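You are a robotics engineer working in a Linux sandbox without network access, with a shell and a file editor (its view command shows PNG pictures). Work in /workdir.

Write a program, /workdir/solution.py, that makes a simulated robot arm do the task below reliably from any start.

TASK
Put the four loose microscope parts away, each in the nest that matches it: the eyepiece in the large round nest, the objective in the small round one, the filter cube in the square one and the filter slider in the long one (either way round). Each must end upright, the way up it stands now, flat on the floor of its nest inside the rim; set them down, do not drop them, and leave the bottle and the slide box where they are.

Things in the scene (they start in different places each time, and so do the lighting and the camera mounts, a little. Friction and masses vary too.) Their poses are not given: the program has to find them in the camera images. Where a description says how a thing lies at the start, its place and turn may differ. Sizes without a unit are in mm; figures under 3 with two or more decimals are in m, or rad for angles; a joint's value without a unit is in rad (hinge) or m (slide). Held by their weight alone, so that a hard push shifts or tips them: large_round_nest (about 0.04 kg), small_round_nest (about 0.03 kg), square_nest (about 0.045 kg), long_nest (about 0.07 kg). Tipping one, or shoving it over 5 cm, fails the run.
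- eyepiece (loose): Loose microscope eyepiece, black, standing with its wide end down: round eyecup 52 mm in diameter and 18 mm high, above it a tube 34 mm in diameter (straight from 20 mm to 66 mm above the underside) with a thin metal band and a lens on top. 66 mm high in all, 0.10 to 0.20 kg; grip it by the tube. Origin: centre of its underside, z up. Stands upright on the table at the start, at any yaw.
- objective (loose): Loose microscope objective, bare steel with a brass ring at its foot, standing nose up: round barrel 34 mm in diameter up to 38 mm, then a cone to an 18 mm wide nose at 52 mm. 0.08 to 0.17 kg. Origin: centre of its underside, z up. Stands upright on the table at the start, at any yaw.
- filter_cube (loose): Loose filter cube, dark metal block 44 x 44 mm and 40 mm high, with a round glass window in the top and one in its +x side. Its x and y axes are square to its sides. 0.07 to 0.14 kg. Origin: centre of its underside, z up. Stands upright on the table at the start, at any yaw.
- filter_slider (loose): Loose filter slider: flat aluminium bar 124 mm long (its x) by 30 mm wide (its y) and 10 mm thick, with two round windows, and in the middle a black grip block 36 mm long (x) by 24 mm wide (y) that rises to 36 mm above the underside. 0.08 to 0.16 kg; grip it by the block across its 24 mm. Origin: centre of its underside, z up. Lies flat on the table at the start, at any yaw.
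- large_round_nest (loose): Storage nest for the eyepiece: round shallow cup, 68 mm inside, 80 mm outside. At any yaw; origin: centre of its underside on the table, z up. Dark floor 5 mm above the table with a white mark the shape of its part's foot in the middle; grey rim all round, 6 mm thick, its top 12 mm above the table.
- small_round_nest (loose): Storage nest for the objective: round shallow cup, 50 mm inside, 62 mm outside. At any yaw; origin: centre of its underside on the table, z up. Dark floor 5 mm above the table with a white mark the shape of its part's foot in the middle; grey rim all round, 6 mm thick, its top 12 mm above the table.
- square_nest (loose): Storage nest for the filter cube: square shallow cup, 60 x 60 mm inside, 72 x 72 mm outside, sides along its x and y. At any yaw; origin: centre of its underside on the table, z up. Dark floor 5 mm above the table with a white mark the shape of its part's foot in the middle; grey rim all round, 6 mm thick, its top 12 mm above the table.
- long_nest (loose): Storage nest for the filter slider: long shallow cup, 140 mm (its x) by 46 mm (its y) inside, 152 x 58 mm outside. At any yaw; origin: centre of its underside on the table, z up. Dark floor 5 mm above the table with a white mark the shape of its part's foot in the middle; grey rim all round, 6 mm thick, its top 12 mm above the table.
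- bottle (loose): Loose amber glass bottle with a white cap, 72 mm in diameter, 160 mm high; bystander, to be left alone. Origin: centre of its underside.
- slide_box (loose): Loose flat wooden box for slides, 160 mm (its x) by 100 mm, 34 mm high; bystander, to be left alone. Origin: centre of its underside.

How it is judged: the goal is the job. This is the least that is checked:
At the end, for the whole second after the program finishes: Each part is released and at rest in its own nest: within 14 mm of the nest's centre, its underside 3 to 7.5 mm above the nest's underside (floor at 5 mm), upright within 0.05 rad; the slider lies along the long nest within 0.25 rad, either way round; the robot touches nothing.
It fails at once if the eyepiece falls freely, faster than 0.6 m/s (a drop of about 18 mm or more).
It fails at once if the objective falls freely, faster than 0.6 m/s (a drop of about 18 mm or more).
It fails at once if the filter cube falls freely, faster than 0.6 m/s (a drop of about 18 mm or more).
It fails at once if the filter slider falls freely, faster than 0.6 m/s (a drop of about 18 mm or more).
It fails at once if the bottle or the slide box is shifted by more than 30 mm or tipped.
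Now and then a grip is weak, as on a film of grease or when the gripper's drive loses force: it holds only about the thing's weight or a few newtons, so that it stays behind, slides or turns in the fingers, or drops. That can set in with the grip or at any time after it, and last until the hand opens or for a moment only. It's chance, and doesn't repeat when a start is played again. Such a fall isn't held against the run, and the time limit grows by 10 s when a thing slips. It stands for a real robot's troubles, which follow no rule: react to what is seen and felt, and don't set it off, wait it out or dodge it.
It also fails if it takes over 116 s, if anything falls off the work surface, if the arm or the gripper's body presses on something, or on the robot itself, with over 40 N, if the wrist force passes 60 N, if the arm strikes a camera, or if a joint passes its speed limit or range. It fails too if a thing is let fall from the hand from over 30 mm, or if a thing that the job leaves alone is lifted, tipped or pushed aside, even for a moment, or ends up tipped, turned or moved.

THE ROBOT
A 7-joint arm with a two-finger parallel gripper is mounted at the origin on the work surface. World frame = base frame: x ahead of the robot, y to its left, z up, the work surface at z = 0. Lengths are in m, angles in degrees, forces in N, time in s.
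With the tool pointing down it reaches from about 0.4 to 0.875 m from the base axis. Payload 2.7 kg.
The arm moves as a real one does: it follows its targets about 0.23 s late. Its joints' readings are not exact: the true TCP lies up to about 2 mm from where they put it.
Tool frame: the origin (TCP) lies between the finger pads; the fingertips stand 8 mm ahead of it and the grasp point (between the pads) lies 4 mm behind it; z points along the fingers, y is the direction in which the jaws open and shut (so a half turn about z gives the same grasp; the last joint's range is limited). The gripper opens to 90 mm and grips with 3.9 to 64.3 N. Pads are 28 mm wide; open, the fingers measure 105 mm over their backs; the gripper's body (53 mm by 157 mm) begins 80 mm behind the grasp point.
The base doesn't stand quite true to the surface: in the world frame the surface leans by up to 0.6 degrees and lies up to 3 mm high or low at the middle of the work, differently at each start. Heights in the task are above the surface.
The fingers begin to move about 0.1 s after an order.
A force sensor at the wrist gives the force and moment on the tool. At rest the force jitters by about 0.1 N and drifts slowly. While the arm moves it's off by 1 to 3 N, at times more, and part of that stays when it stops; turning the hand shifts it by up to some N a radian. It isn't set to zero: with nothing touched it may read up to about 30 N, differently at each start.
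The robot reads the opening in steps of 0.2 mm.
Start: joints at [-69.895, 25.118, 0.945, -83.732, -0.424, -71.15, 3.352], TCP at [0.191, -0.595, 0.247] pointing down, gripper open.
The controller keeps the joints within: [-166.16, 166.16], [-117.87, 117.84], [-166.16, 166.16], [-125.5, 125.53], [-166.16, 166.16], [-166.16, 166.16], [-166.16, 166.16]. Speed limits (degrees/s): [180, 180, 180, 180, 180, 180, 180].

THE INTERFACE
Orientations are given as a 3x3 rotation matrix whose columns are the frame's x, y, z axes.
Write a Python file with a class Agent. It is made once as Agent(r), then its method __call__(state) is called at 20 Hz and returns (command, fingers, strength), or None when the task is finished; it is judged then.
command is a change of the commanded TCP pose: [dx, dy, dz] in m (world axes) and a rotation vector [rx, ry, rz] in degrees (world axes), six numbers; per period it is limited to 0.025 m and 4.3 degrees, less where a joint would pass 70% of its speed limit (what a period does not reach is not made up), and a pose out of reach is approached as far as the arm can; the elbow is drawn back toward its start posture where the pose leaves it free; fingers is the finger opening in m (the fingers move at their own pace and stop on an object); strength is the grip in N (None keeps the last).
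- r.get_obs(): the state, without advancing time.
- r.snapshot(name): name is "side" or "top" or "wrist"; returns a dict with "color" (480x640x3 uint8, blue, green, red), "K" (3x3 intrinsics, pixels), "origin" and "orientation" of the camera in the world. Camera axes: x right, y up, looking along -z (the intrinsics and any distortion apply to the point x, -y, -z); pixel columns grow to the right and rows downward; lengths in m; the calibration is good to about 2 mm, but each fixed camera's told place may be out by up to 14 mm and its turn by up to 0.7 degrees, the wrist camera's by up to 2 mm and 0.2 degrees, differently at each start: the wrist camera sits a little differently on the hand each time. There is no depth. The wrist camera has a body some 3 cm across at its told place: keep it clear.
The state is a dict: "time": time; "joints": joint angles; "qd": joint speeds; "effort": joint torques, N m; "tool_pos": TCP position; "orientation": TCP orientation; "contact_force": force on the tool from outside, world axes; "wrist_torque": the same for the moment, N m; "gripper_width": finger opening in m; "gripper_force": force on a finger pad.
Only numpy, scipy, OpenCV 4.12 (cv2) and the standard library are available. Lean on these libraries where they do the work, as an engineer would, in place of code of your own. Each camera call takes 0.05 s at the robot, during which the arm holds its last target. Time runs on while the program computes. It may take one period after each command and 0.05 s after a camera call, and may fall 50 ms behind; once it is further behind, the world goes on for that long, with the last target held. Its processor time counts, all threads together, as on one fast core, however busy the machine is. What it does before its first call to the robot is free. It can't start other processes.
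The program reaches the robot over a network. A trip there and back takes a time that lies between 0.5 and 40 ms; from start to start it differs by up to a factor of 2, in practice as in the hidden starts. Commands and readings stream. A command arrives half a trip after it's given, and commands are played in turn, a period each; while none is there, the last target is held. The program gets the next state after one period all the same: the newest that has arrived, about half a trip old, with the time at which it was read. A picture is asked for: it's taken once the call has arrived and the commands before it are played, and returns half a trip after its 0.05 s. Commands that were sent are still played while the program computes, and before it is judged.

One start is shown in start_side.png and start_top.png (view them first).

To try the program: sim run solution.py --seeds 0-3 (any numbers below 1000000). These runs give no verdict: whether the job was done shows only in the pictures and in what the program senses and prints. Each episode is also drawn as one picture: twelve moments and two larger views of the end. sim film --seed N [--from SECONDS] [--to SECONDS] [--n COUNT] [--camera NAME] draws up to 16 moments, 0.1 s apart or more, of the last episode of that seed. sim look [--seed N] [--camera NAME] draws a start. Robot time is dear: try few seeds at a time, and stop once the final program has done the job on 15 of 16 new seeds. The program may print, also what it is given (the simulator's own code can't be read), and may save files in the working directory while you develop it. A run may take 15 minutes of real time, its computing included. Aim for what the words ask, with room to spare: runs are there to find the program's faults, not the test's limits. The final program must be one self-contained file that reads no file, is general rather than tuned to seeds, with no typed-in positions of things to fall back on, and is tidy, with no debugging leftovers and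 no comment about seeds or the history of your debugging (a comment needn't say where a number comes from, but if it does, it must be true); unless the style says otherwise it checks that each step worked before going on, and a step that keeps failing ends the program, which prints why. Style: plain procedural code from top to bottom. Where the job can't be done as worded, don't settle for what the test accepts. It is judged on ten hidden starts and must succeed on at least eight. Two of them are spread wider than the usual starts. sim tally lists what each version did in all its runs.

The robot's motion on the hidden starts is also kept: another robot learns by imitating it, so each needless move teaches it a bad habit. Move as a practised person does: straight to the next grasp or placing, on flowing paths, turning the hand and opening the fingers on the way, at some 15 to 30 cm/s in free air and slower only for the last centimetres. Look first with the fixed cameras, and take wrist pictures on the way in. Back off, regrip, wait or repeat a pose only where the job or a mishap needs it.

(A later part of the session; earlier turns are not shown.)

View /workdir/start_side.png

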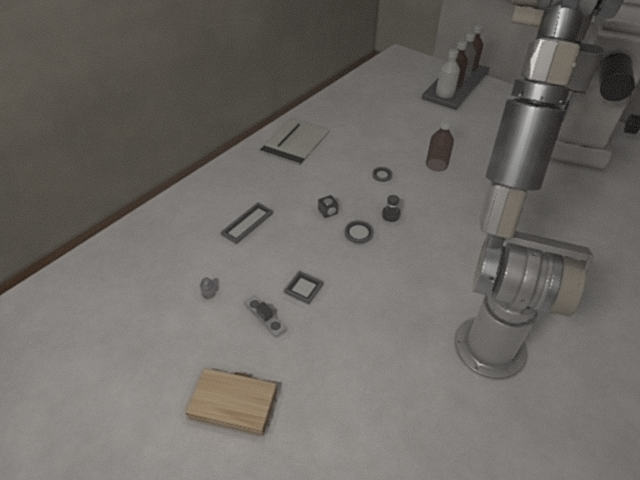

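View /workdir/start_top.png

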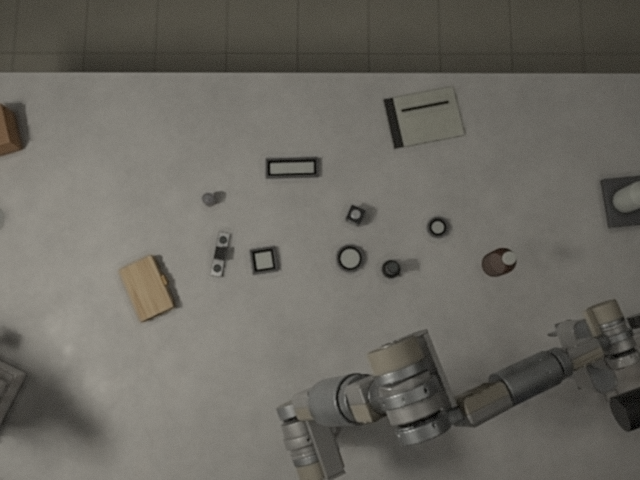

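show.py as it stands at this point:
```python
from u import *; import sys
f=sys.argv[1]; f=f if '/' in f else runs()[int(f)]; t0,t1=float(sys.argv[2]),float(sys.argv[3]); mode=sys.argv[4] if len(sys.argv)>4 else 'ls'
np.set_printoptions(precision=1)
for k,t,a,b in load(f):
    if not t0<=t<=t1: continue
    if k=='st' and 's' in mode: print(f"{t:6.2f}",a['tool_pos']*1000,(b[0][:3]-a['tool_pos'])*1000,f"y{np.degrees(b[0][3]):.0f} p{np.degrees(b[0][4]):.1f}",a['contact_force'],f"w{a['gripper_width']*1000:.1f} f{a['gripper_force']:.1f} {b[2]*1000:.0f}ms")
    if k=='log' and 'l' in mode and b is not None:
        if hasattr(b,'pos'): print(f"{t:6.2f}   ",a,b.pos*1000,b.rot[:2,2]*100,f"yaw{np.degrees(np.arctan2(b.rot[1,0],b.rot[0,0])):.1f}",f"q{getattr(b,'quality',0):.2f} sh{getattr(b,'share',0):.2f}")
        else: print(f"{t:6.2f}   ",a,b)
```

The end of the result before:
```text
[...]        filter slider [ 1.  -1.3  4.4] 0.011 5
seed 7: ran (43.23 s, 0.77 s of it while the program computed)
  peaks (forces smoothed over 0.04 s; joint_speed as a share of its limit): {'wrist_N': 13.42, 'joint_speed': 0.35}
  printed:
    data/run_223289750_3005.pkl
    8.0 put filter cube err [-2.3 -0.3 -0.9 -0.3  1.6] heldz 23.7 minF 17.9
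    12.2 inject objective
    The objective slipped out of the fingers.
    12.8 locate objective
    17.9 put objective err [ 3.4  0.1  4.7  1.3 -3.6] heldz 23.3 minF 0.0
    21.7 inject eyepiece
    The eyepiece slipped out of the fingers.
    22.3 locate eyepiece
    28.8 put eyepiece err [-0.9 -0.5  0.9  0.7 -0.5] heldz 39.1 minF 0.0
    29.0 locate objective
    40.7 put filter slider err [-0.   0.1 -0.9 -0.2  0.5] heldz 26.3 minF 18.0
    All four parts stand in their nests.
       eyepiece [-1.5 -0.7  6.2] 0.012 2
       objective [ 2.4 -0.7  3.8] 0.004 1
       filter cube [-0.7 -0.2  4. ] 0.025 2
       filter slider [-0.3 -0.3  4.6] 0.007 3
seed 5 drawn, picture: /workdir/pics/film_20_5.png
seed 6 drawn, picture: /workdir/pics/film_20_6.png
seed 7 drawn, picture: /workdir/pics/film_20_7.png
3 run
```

```bash
cd /workdir; python3 show.py data/run_223289750_3005.pkl 16.5 21 l; echo; python3 show.py data/run_223289823_3003.pkl 20.5 24 l;  python3 show.py data/run_223289823_3003.pkl 36 40.5 l;  python3 show.py data/run_223289823_3003.pkl 34.4 35.9 s; python3 show.py data/run_223289808_3002.pkl 36.3 38 ls
```

View /workdir/pics/film_20_6.png

```text
 16.60    held [ 0.  -0.4 23.4] [3.1 1.8] yaw35.2 q0.83 sh0.71
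 16.60    small round nest [640.1 147.2   1.5] [0.3 0.3] yaw1.2 q0.85 sh1.00
 16.90    held [ 0.  -0.4 23.4] [3.2 1.8] yaw35.2 q0.80 sh0.71
 16.90    small round nest [639.7 147.4   1.6] [0.3 0.3] yaw1.1 q0.94 sh0.94
 17.21    held [ 0.  -0.4 23.3] [3.3 1.8] yaw35.1 q0.82 sh0.71
 17.21    small round nest [639.6 147.4   1.5] [0.4 0.3] yaw1.1 q0.91 sh0.67
 17.91    touch [ 3.4  0.1  4.7  1.3 -3.6]
 18.46    objective [642.3 147.3  10.7] [ 2.6 -0.7] yaw0.5 q0.86 sh1.00
 18.46    small round nest [639.6 147.7   1.4] [0.4 0.4] yaw1.1 q0.85 sh0.66
 18.77    eyepiece [504.3 269.7   3.8] [-0.1 -0.2] yaw0.5 q0.82 sh0.71
 18.77    objective [642.1 147.1  10.4] [ 2. -1.] yaw0.5 q0.81 sh1.00
 18.77    small round nest [639.7 147.8   1.2] [0.4 0.4] yaw1.1 q0.92 sh0.77
 19.07    eyepiece [504.1 269.6   3.8] [-0.1 -0.2] yaw0.4 q0.89 sh0.85
 19.07    objective [642.1 147.1  10.2] [ 1.6 -1.1] yaw0.5 q0.84 sh1.00
 19.07    small round nest [639.7 147.5   1.1] [0.5 0.4] yaw1.2 q0.90 sh0.77
 19.38    eyepiece [504.1 269.6   3.7] [-0.1 -0.3] yaw0.3 q0.92 sh0.84
 19.38    objective [642.3 147.4   9.9] [ 1.4 -1.1] yaw0.5 q0.85 sh1.00
 19.38    small round nest [639.9 147.2   1.1] [0.5 0.4] yaw1.2 q0.82 sh0.74
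 19.68    eyepiece [504.3 269.8   3.7] [-0.  -0.3] yaw0.3 q0.94 sh1.00
 19.68    objective [642.3 147.6   9.7] [ 1.2 -1.1] yaw0.4 q0.86 sh1.00
 19.68    small round nest [640.2 147.1   1. ] [0.5 0.4] yaw1.2 q0.85 sh0.74
 19.98    eyepiece [504.3 269.9   3.7] [-0.  -0.3] yaw0.3 q0.95 sh1.00
 19.98    objective [642.4 147.7   9.6] [ 1.1 -1. ] yaw0.4 q0.79 sh0.50
 19.98    small round nest [640.3 146.9   0.9] [0.5 0.4] yaw1.2 q0.87 sh0.74
 20.63    held [ 0.  -0.3 39.4] [0.  0.4] yaw25.9 q0.90 sh0.65
 20.94    held [ 0.  -0.3 39.3] [0.1 0.4] yaw26.0 q0.91 sh0.66

 20.62    held [ 2.4  0.3 37.9] [2.2 1.5] yaw0.4 q0.93 sh0.67
 20.62    large round nest [656.  249.5   0.8] [ 0.2 -0. ] yaw0.6 q0.95 sh0.88
 20.93    held [ 2.4  0.3 37.8] [2.2 1.5] yaw0.4 q0.90 sh0.67
 20.93    large round nest [656.  249.3   0.9] [ 0.2 -0. ] yaw0.6 q0.83 sh0.66
 21.18    touch [ -4.7  -3.   17.5 -44.8 -12. ]
 21.73    eyepiece [657.5 245.6  22.1] [3.9 0.9] yaw-2.3 q0.55 sh0.98
 21.73    large round nest [655.9 249.2   1. ] [ 0.2 -0. ] yaw0.6 q0.35 sh0.97
 22.03    eyepiece [660.3 243.7  22.5] [3.3 0.8] yaw-2.3 q0.54 sh1.00
 22.03    large round nest [652.3 248.6   1.9] [ 0.2 -0. ] yaw0.5 q0.65 sh1.00
 22.34    eyepiece [658.3 241.7  21.4] [2.1 1.2] yaw-2.3 q0.61 sh0.81
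 22.34    large round nest [652.5 248.6   2. ] [ 0.2 -0. ] yaw0.5 q0.82 sh0.55
 22.64    filter slider [ 699.3 -110.9    0.3] [0.1 0. ] yaw1.2 q0.89 sh1.00
 22.64    eyepiece [658.  241.9  20.5] [2.1 1.1] yaw-2.4 q0.61 sh1.00
 22.64    large round nest [652.4 248.8   2. ] [ 0.2 -0. ] yaw0.6 q0.88 sh0.60
 22.94    filter slider [ 699.1 -110.9   -0.2] [0.2 0. ] yaw1.1 q0.91 sh1.00
 22.94    eyepiece [657.6 241.5  20. ] [2.  1.3] yaw-2.4 q0.47 sh0.52
 22.94    large round nest [652.3 248.9   1.9] [ 0.2 -0. ] yaw0.6 q0.87 sh0.63
 23.25    filter slider [ 698.9 -110.8   -0.6] [0.2 0.1] yaw1.1 q0.85 sh0.98
 23.55    filter slider [ 698.7 -110.5   -0.8] [0.3 0.2] yaw1.1 q0.94 sh0.89
 23.86    filter slider [ 698.5 -110.1   -0.9] [0.4 0.1] yaw0.9 q0.97 sh1.00
 36.25    filter cube [437.2 356.1   7.6] [ 0.4 -0.8] yaw131.4 q0.82 sh1.00
 36.25    square nest [434.6 353.9   4.8] [ 0.5 -0. ] yaw41.7 q0.95 sh0.56
 36.56    filter cube [437.3 356.1   7.6] [ 0.4 -0.8] yaw131.2 q0.77 sh1.00
 36.56    square nest [434.6 353.9   4.6] [ 0.5 -0.1] yaw41.7 q0.95 sh0.63
 36.86    eyepiece [657.7 242.6  19.7] [2.  1.2] yaw-2.3 q0.29 sh1.00
 36.86    filter cube [437.2 356.3   7.9] [-0.1 -1. ] yaw131.3 q0.69 sh0.54
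 36.86    square nest [434.5 353.7   4.6] [ 0.5 -0.1] yaw41.7 q0.80 sh0.61
 37.17    eyepiece [657.9 241.7  20.6] [2.1 1.1] yaw-2.3 q0.28 sh1.00
 37.17    filter cube [436.9 356.6   8.1] [-0.4 -0.8] yaw131.5 q0.89 sh0.78
 37.17    square nest [434.5 353.7   4.6] [ 0.5 -0.1] yaw41.7 q0.91 sh0.37
 37.52    eyepiece [657.8 242.5  19.8] [1.9 1.4] yaw-2.3 q0.41 sh0.99
 37.52    filter cube [437.2 356.7   8.2] [-1.  -0.9] yaw131.5 q0.89 sh0.47
 37.52    square nest [434.4 353.7   4.7] [ 0.5 -0.1] yaw41.7 q0.86 sh0.43
 37.83    eyepiece [658.4 242.2  20. ] [1.7 1.6] yaw-2.3 q0.34 sh1.00
 38.12    eyepiece [658.5 242.1  20. ] [1.8 1.5] yaw-2.4 q0.40 sh1.00
 38.48    eyepiece [658.3 242.4  19.7] [1.7 1.6] yaw-2.4 q0.36 sh1.00
 38.78    eyepiece [658.3 242.4  19.7] [1.8 1.5] yaw-2.4 q0.33 sh1.00
 39.13    eyepiece [658.3 242.3  20. ] [1.8 1.5] yaw-2.4 q0.34 sh1.00
 39.44    eyepiece [658.3 242.1  20.1] [1.8 1.5] yaw-2.3 q0.31 sh1.00
 34.40 [450.8 334.   77.3] [-16.   19.4 -12.5] y42 p-0.0 [-5.8  8.7  0.5] w44.0 f18.0 1ms
 34.45 [445.9 338.8  76.5] [-11.7  15.1 -19.7] y42 p-0.0 [-5.7  9.4  0.6] w44.0 f18.0 0ms
 34.50 [441.5 343.5  75.4] [ -7.5  10.6 -25.2] y42 p-0.0 [-7.3  8.4 -0.9] w44.0 f18.0 15ms
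 34.60 [434.8 352.6  72.2] [ -0.7   1.6 -25.7] y42 p-0.0 [-6.6  9.3  0.1] w44.0 f18.0 0ms
 34.65 [432.6 355.   68.8] [  1.5  -0.9 -24.1] y42 p-0.0 [-6.9 10.2  1.1] w44.0 f18.0 0ms
 34.70 [431.5 355.7  64.6] [  2.9  -1.7 -22.8] y42 p-0.0 [-5.9 10.1  0.6] w44.0 f18.0 0ms
 34.75 [431.  355.2  59.8] [  3.8  -1.3 -20.7] y42 p-0.0 [-5.8  8.8  0.2] w44.0 f18.0 1ms
 34.80 [430.7 354.4  55.2] [  4.5  -0.5 -17.6] y43 p-0.0 [-6.3  8.2 -0.8] w44.0 f18.0 0ms
 34.85 [430.8 353.7  51.1] [  4.8   0.3 -14.5] y43 p-0.0 [-6.3  8.8 -0.1] w44.0 f18.0 0ms
 34.90 [431.  353.1  47.5] [  4.9   1.  -11.4] y43 p-0.0 [-5.9  9.2  0.3] w44.0 f18.0 0ms
 34.95 [431.4 352.7  44.4] [ 4.9  1.6 -8.8] y43 p-0.0 [-6.5  9.3 -0. ] w44.0 f18.0 0ms
 35.00 [431.8 352.4  41.9] [ 4.7  2.1 -6.9] y43 p-0.0 [-6.4  9.2  0.6] w44.0 f18.0 1ms
 35.05 [432.2 352.   39.9] [ 4.6  2.8 -5.3] y43 p-0.0 [-6.1  8.4  1.3] w44.0 f18.0 0ms
 35.10 [432.  351.7  38.2] [ 5.   3.3 -4.2] y44 p-0.0 [-5.8  8.8  0.6] w44.0 f18.0 0ms
 35.15 [431.7 351.5  36.9] [ 5.6  3.8 -3.3] y44 p-0.0 [-6.   8.8  0.3] w44.0 f18.0 0ms
 35.20 [431.4 351.3  35.7] [ 6.2  4.3 -2.6] y44 p-0.0 [-6.3  9.   0.4] w44.0 f18.0 0ms
 35.25 [431.  351.1  34.6] [ 7.   4.9 -2. ] y44 p-0.0 [-6.1  8.6  0.5] w44.0 f18.0 0ms
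 35.30 [430.6 350.9  33.6] [ 7.8  5.5 -1.6] y44 p-0.0 [-6.4  8.8  0.1] w44.0 f18.0 0ms
 35.35 [430.7 351.1  32.9] [ 8.1  5.8 -1.4] y44 p-0.0 [-6.5  8.2  0.2] w44.0 f18.0 0ms
 35.40 [431.4 351.8  32.6] [ 7.8  5.3 -1.6] y44 p-0.0 [-6.   8.7 -0.1] w44.0 f18.0 0ms
 35.45 [432.2 352.7  32.4] [ 7.1  4.6 -1.9] y44 p-0.0 [-5.8  8.7  0.4] w44.0 f18.0 0ms
 35.50 [433.1 353.6  32.2] [ 6.4  3.8 -2.2] y44 p-0.0 [-6.2  8.7  0.2] w44.0 f18.0 0ms
 35.55 [433.8 354.3  32. ] [ 5.7  3.1 -2.4] y44 p-0.0 [-6.1  8.4 -0. ] w44.0 f18.0 0ms
 35.60 [434.3 354.8  31.5] [ 5.2  2.5 -2.5] y44 p-0.0 [-6.   8.8  0.1] w44.0 f18.0 0ms
 35.65 [434.7 355.2  31.1] [ 4.7  2.  -2.6] y44 p-0.0 [-6.3  8.5 -0. ] w44.0 f18.0 0ms
 35.70 [435.  355.4  30.7] [ 4.3  1.6 -2.6] y44 p-0.0 [-6.4  8.6  0.2] w44.0 f18.0 0ms
 35.75 [435.4 355.6  30.6] [3.9 1.4 0.5] y44 p-0.0 [-7.7  7.6  8. ] w44.0 f18.0 0ms
 35.80 [435.8 355.9  30.6] [3.5 1.1 0.5] y44 p-0.0 [-7.8  7.5  8.7] w44.0 f18.0 0ms
 35.85 [436.  356.1  30.5] [3.3 0.9 0.5] y44 p-0.0 [-7.8  7.6  8.6] w44.0 f18.0 0ms
 35.90 [436.1 356.1  30.4] [3.3 0.9 2.1] y44 p-0.0 [-6.2  8.8  1.5] w46.6 f0.0 7ms
 36.33 [ 505.4 -186.    66. ] [ -0.3   2.2 -37.7] y-26 p-0.0 [ 1.1 -8.7 -0.5] w57.9 f0.0 1ms
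 36.38    objective [ 505.  -183.7   -3.9] [-0.2 -0.2] yaw0.5 q0.84 sh1.00
 36.38    eyepiece [ 610.1 -271.1    2. ] [-0.2 -0.4] yaw-109.1 q0.86 sh0.78
 36.38    large round nest [ 607.9 -269.3   -5.2] [0.1 0. ] yaw-0.1 q0.94 sh0.64
 36.38 [ 506.8 -185.3   59.1] [ -1.8   1.5 -35.5] y-26 p-0.0 [  1.3 -11.1  -2.1] w57.9 f0.0 18ms
 36.48 [ 508.6 -184.1   45.2] [ -3.6   0.4 -24. ] y-26 p-0.0 [ 2.1 -9.3 -2.7] w57.9 f0.0 1ms
 36.53 [ 507.6 -184.2   39.7] [ -2.7   0.5 -20.2] y-26 p-0.0 [  0.4 -10.   -1. ] w57.9 f0.0 0ms
 36.58 [ 506.8 -184.3   35. ] [ -1.8   0.6 -16.5] y-26 p-0.0 [ 0.6 -9.9 -0.8] w57.9 f0.0 0ms
 36.63 [ 506.1 -184.4   31. ] [ -1.2   0.7 -12.9] y-26 p0.0 [ 0.3 -9.9 -1.8] w57.9 f0.0 0ms
 36.68    objective [ 505.  -183.7   -3.5] [-0.1 -0.2] yaw1.2 q0.81 sh1.00
 36.68    eyepiece [ 610.1 -271.1    1.9] [-0.2 -0.4] yaw-109.1 q0.76 sh0.58
 36.68    large round nest [ 607.9 -269.3   -5.1] [0.1 0. ] yaw-0.2 q0.73 sh0.58
 36.68 [ 505.7 -184.3   27.6] [-0.9  0.7 -9.5] y-26 p0.0 [  0.8 -10.5  -2.1] w57.9 f0.0 17ms
 36.78 [ 505.3 -184.1   23. ] [-0.5  0.5 -4.9] y-26 p0.0 [  0.8 -10.2  -1.7] w57.9 f0.0 0ms
 36.83 [ 505.2 -184.1   21.6] [-0.4  0.5 -3.5] y-26 p0.0 [ 0.8 -9.8 -2.3] w57.9 f0.0 0ms
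 36.88 [ 505.2 -184.    20.8] [-0.4  0.5 -2.6] y-26 p0.0 [ 0.8 -9.7 -2. ] w57.9 f0.0 0ms
 36.93 [ 505.1 -184.    20.2] [-0.4  0.5 -2.1] y-26 p0.0 [ 1.2 -9.7 -1.5] w55.4 f0.0 0ms
 36.98 [ 505.  -183.8   19.8] [-0.2  0.3 -1.7] y-26 p0.0 [ 1.2 -9.6 -1.7] w50.6 f0.0 0ms
 37.03 [ 504.7 -183.8   19.5] [ 0.1  0.3 -1.4] y-26 p0.0 [ 1.  -9.7 -1.5] w45.0 f0.0 0ms
 37.08 [ 504.5 -183.7   19.3] [ 0.4  0.2 -1.1] y-26 p0.0 [ 1.2 -9.7 -1.7] w39.2 f0.0 0ms
 37.13 [ 504.2 -183.6   19.1] [ 0.7  0.1 -0.9] y-26 p0.0 [  0.7 -10.2   0.7] w33.4 f17.0 0ms
 37.18 [ 504.2 -183.6   19. ] [0.7 0.1 1.8] y-26 p0.0 [ 1.9 -9.8  2.5] w33.4 f18.0 11ms
 37.23    held [ 0.7  0.6 22.5] [0.  0.4] yaw-26.8 q0.79 sh0.66
 37.23 [ 503.9 -183.6   19. ] [0.9 0.1 8.5] y-26 p0.0 [ 1.9 -9.9  4. ] w33.4 f18.0 15ms
 37.34 [ 503.2 -183.3   18.9] [ 1.7 -0.2 15.2] y-26 p0.0 [ 0.7 -9.4 -2. ] w33.4 f5.7 1ms
 37.39 [ 503.  -183.2   18.9] [ 1.9 -0.2 23.6] y-26 p0.0 [  1.1 -10.   -2. ] w33.4 f3.2 0ms
 37.44 [ 502.4 -182.9   19.2] [ 2.7 -0.1 31.9] y-26 p0.0 [  0.8 -10.   -1.8] w33.4 f3.0 0ms
 37.49 [ 501.5 -182.6   20.7] [ 4.7  1.5 39.8] y-26 p0.0 [ 1.6 -9.9 -2.5] w33.4 f3.0 0ms
 37.54    held [ 0.6  0.5 22.5] [0.1 0.4] yaw-26.8 q0.28 sh0.69
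 37.54    held [ 1.4  0.6 26.8] [0.6 0.4] yaw-26.8 q0.78 sh0.73
 37.54    held [ 0.9  0.5 28.1] [0.1 0.4] yaw-26.8 q0.81 sh0.73
 37.54    held [-0.4  0.5 31.4] [-1.8  0.4] yaw-26.8 q0.58 sh0.77
 37.54    held [ 1.4  0.7 56.2] [8.6 0.3] yaw-26.8 q0.35 sh0.95
 37.54 [ 501.2 -182.5   24.7] [ 7.2  5.5 40.9] y-26 p0.0 [ 1.5 -9.5 -2.2] w33.4 f3.0 34ms
 37.64 [ 503.  -182.7   38.6] [ 7.9 10.2 29.1] y-26 p0.0 [  0.8 -10.2  -1.4] w33.2 f3.0 0ms
 37.69 [ 504.6 -182.7   46.1] [ 8.6 14.3 24.3] y-26 p0.0 [ -0.7 -10.6   1.8] w26.9 f3.1 0ms
 37.74 [ 506.2 -182.    52.8] [ 8.2 15.9 19.1] y-26 p0.0 [ -0.4 -10.1   2.7] w19.3 f3.0 1ms
 37.79 [ 507.9 -179.9   58.2] [ 6.2 13.9 15.1] y-26 p0.0 [ -0.5 -10.1  -1.2] w9.0 f0.0 6ms
 37.84 [ 509.4 -176.8   62.4] [ 3.9 10.8 13.9] y-26 p0.0 [  0.5 -10.3  -1.7] w3.2 f0.0 0ms
 37.89 [ 510.9 -173.6   65.7] [ 1.2  7.6 15.4] y-26 p0.0 [ 0.9 -9.2 -1.7] w1.2 f0.0 1ms
 37.94 [ 512.1 -170.9   68.4] [-2.1  5.  18.9] y-26 p0.0 [ 1.5 -9.1 -1.9] w0.5 f0.0 1ms
 37.99 [ 512.7 -169.    70.9] [-6.1  3.3 23.7] y-26 p0.0 [ 1.8 -8.6 -1.2] w0.5 f0.0 0ms
```

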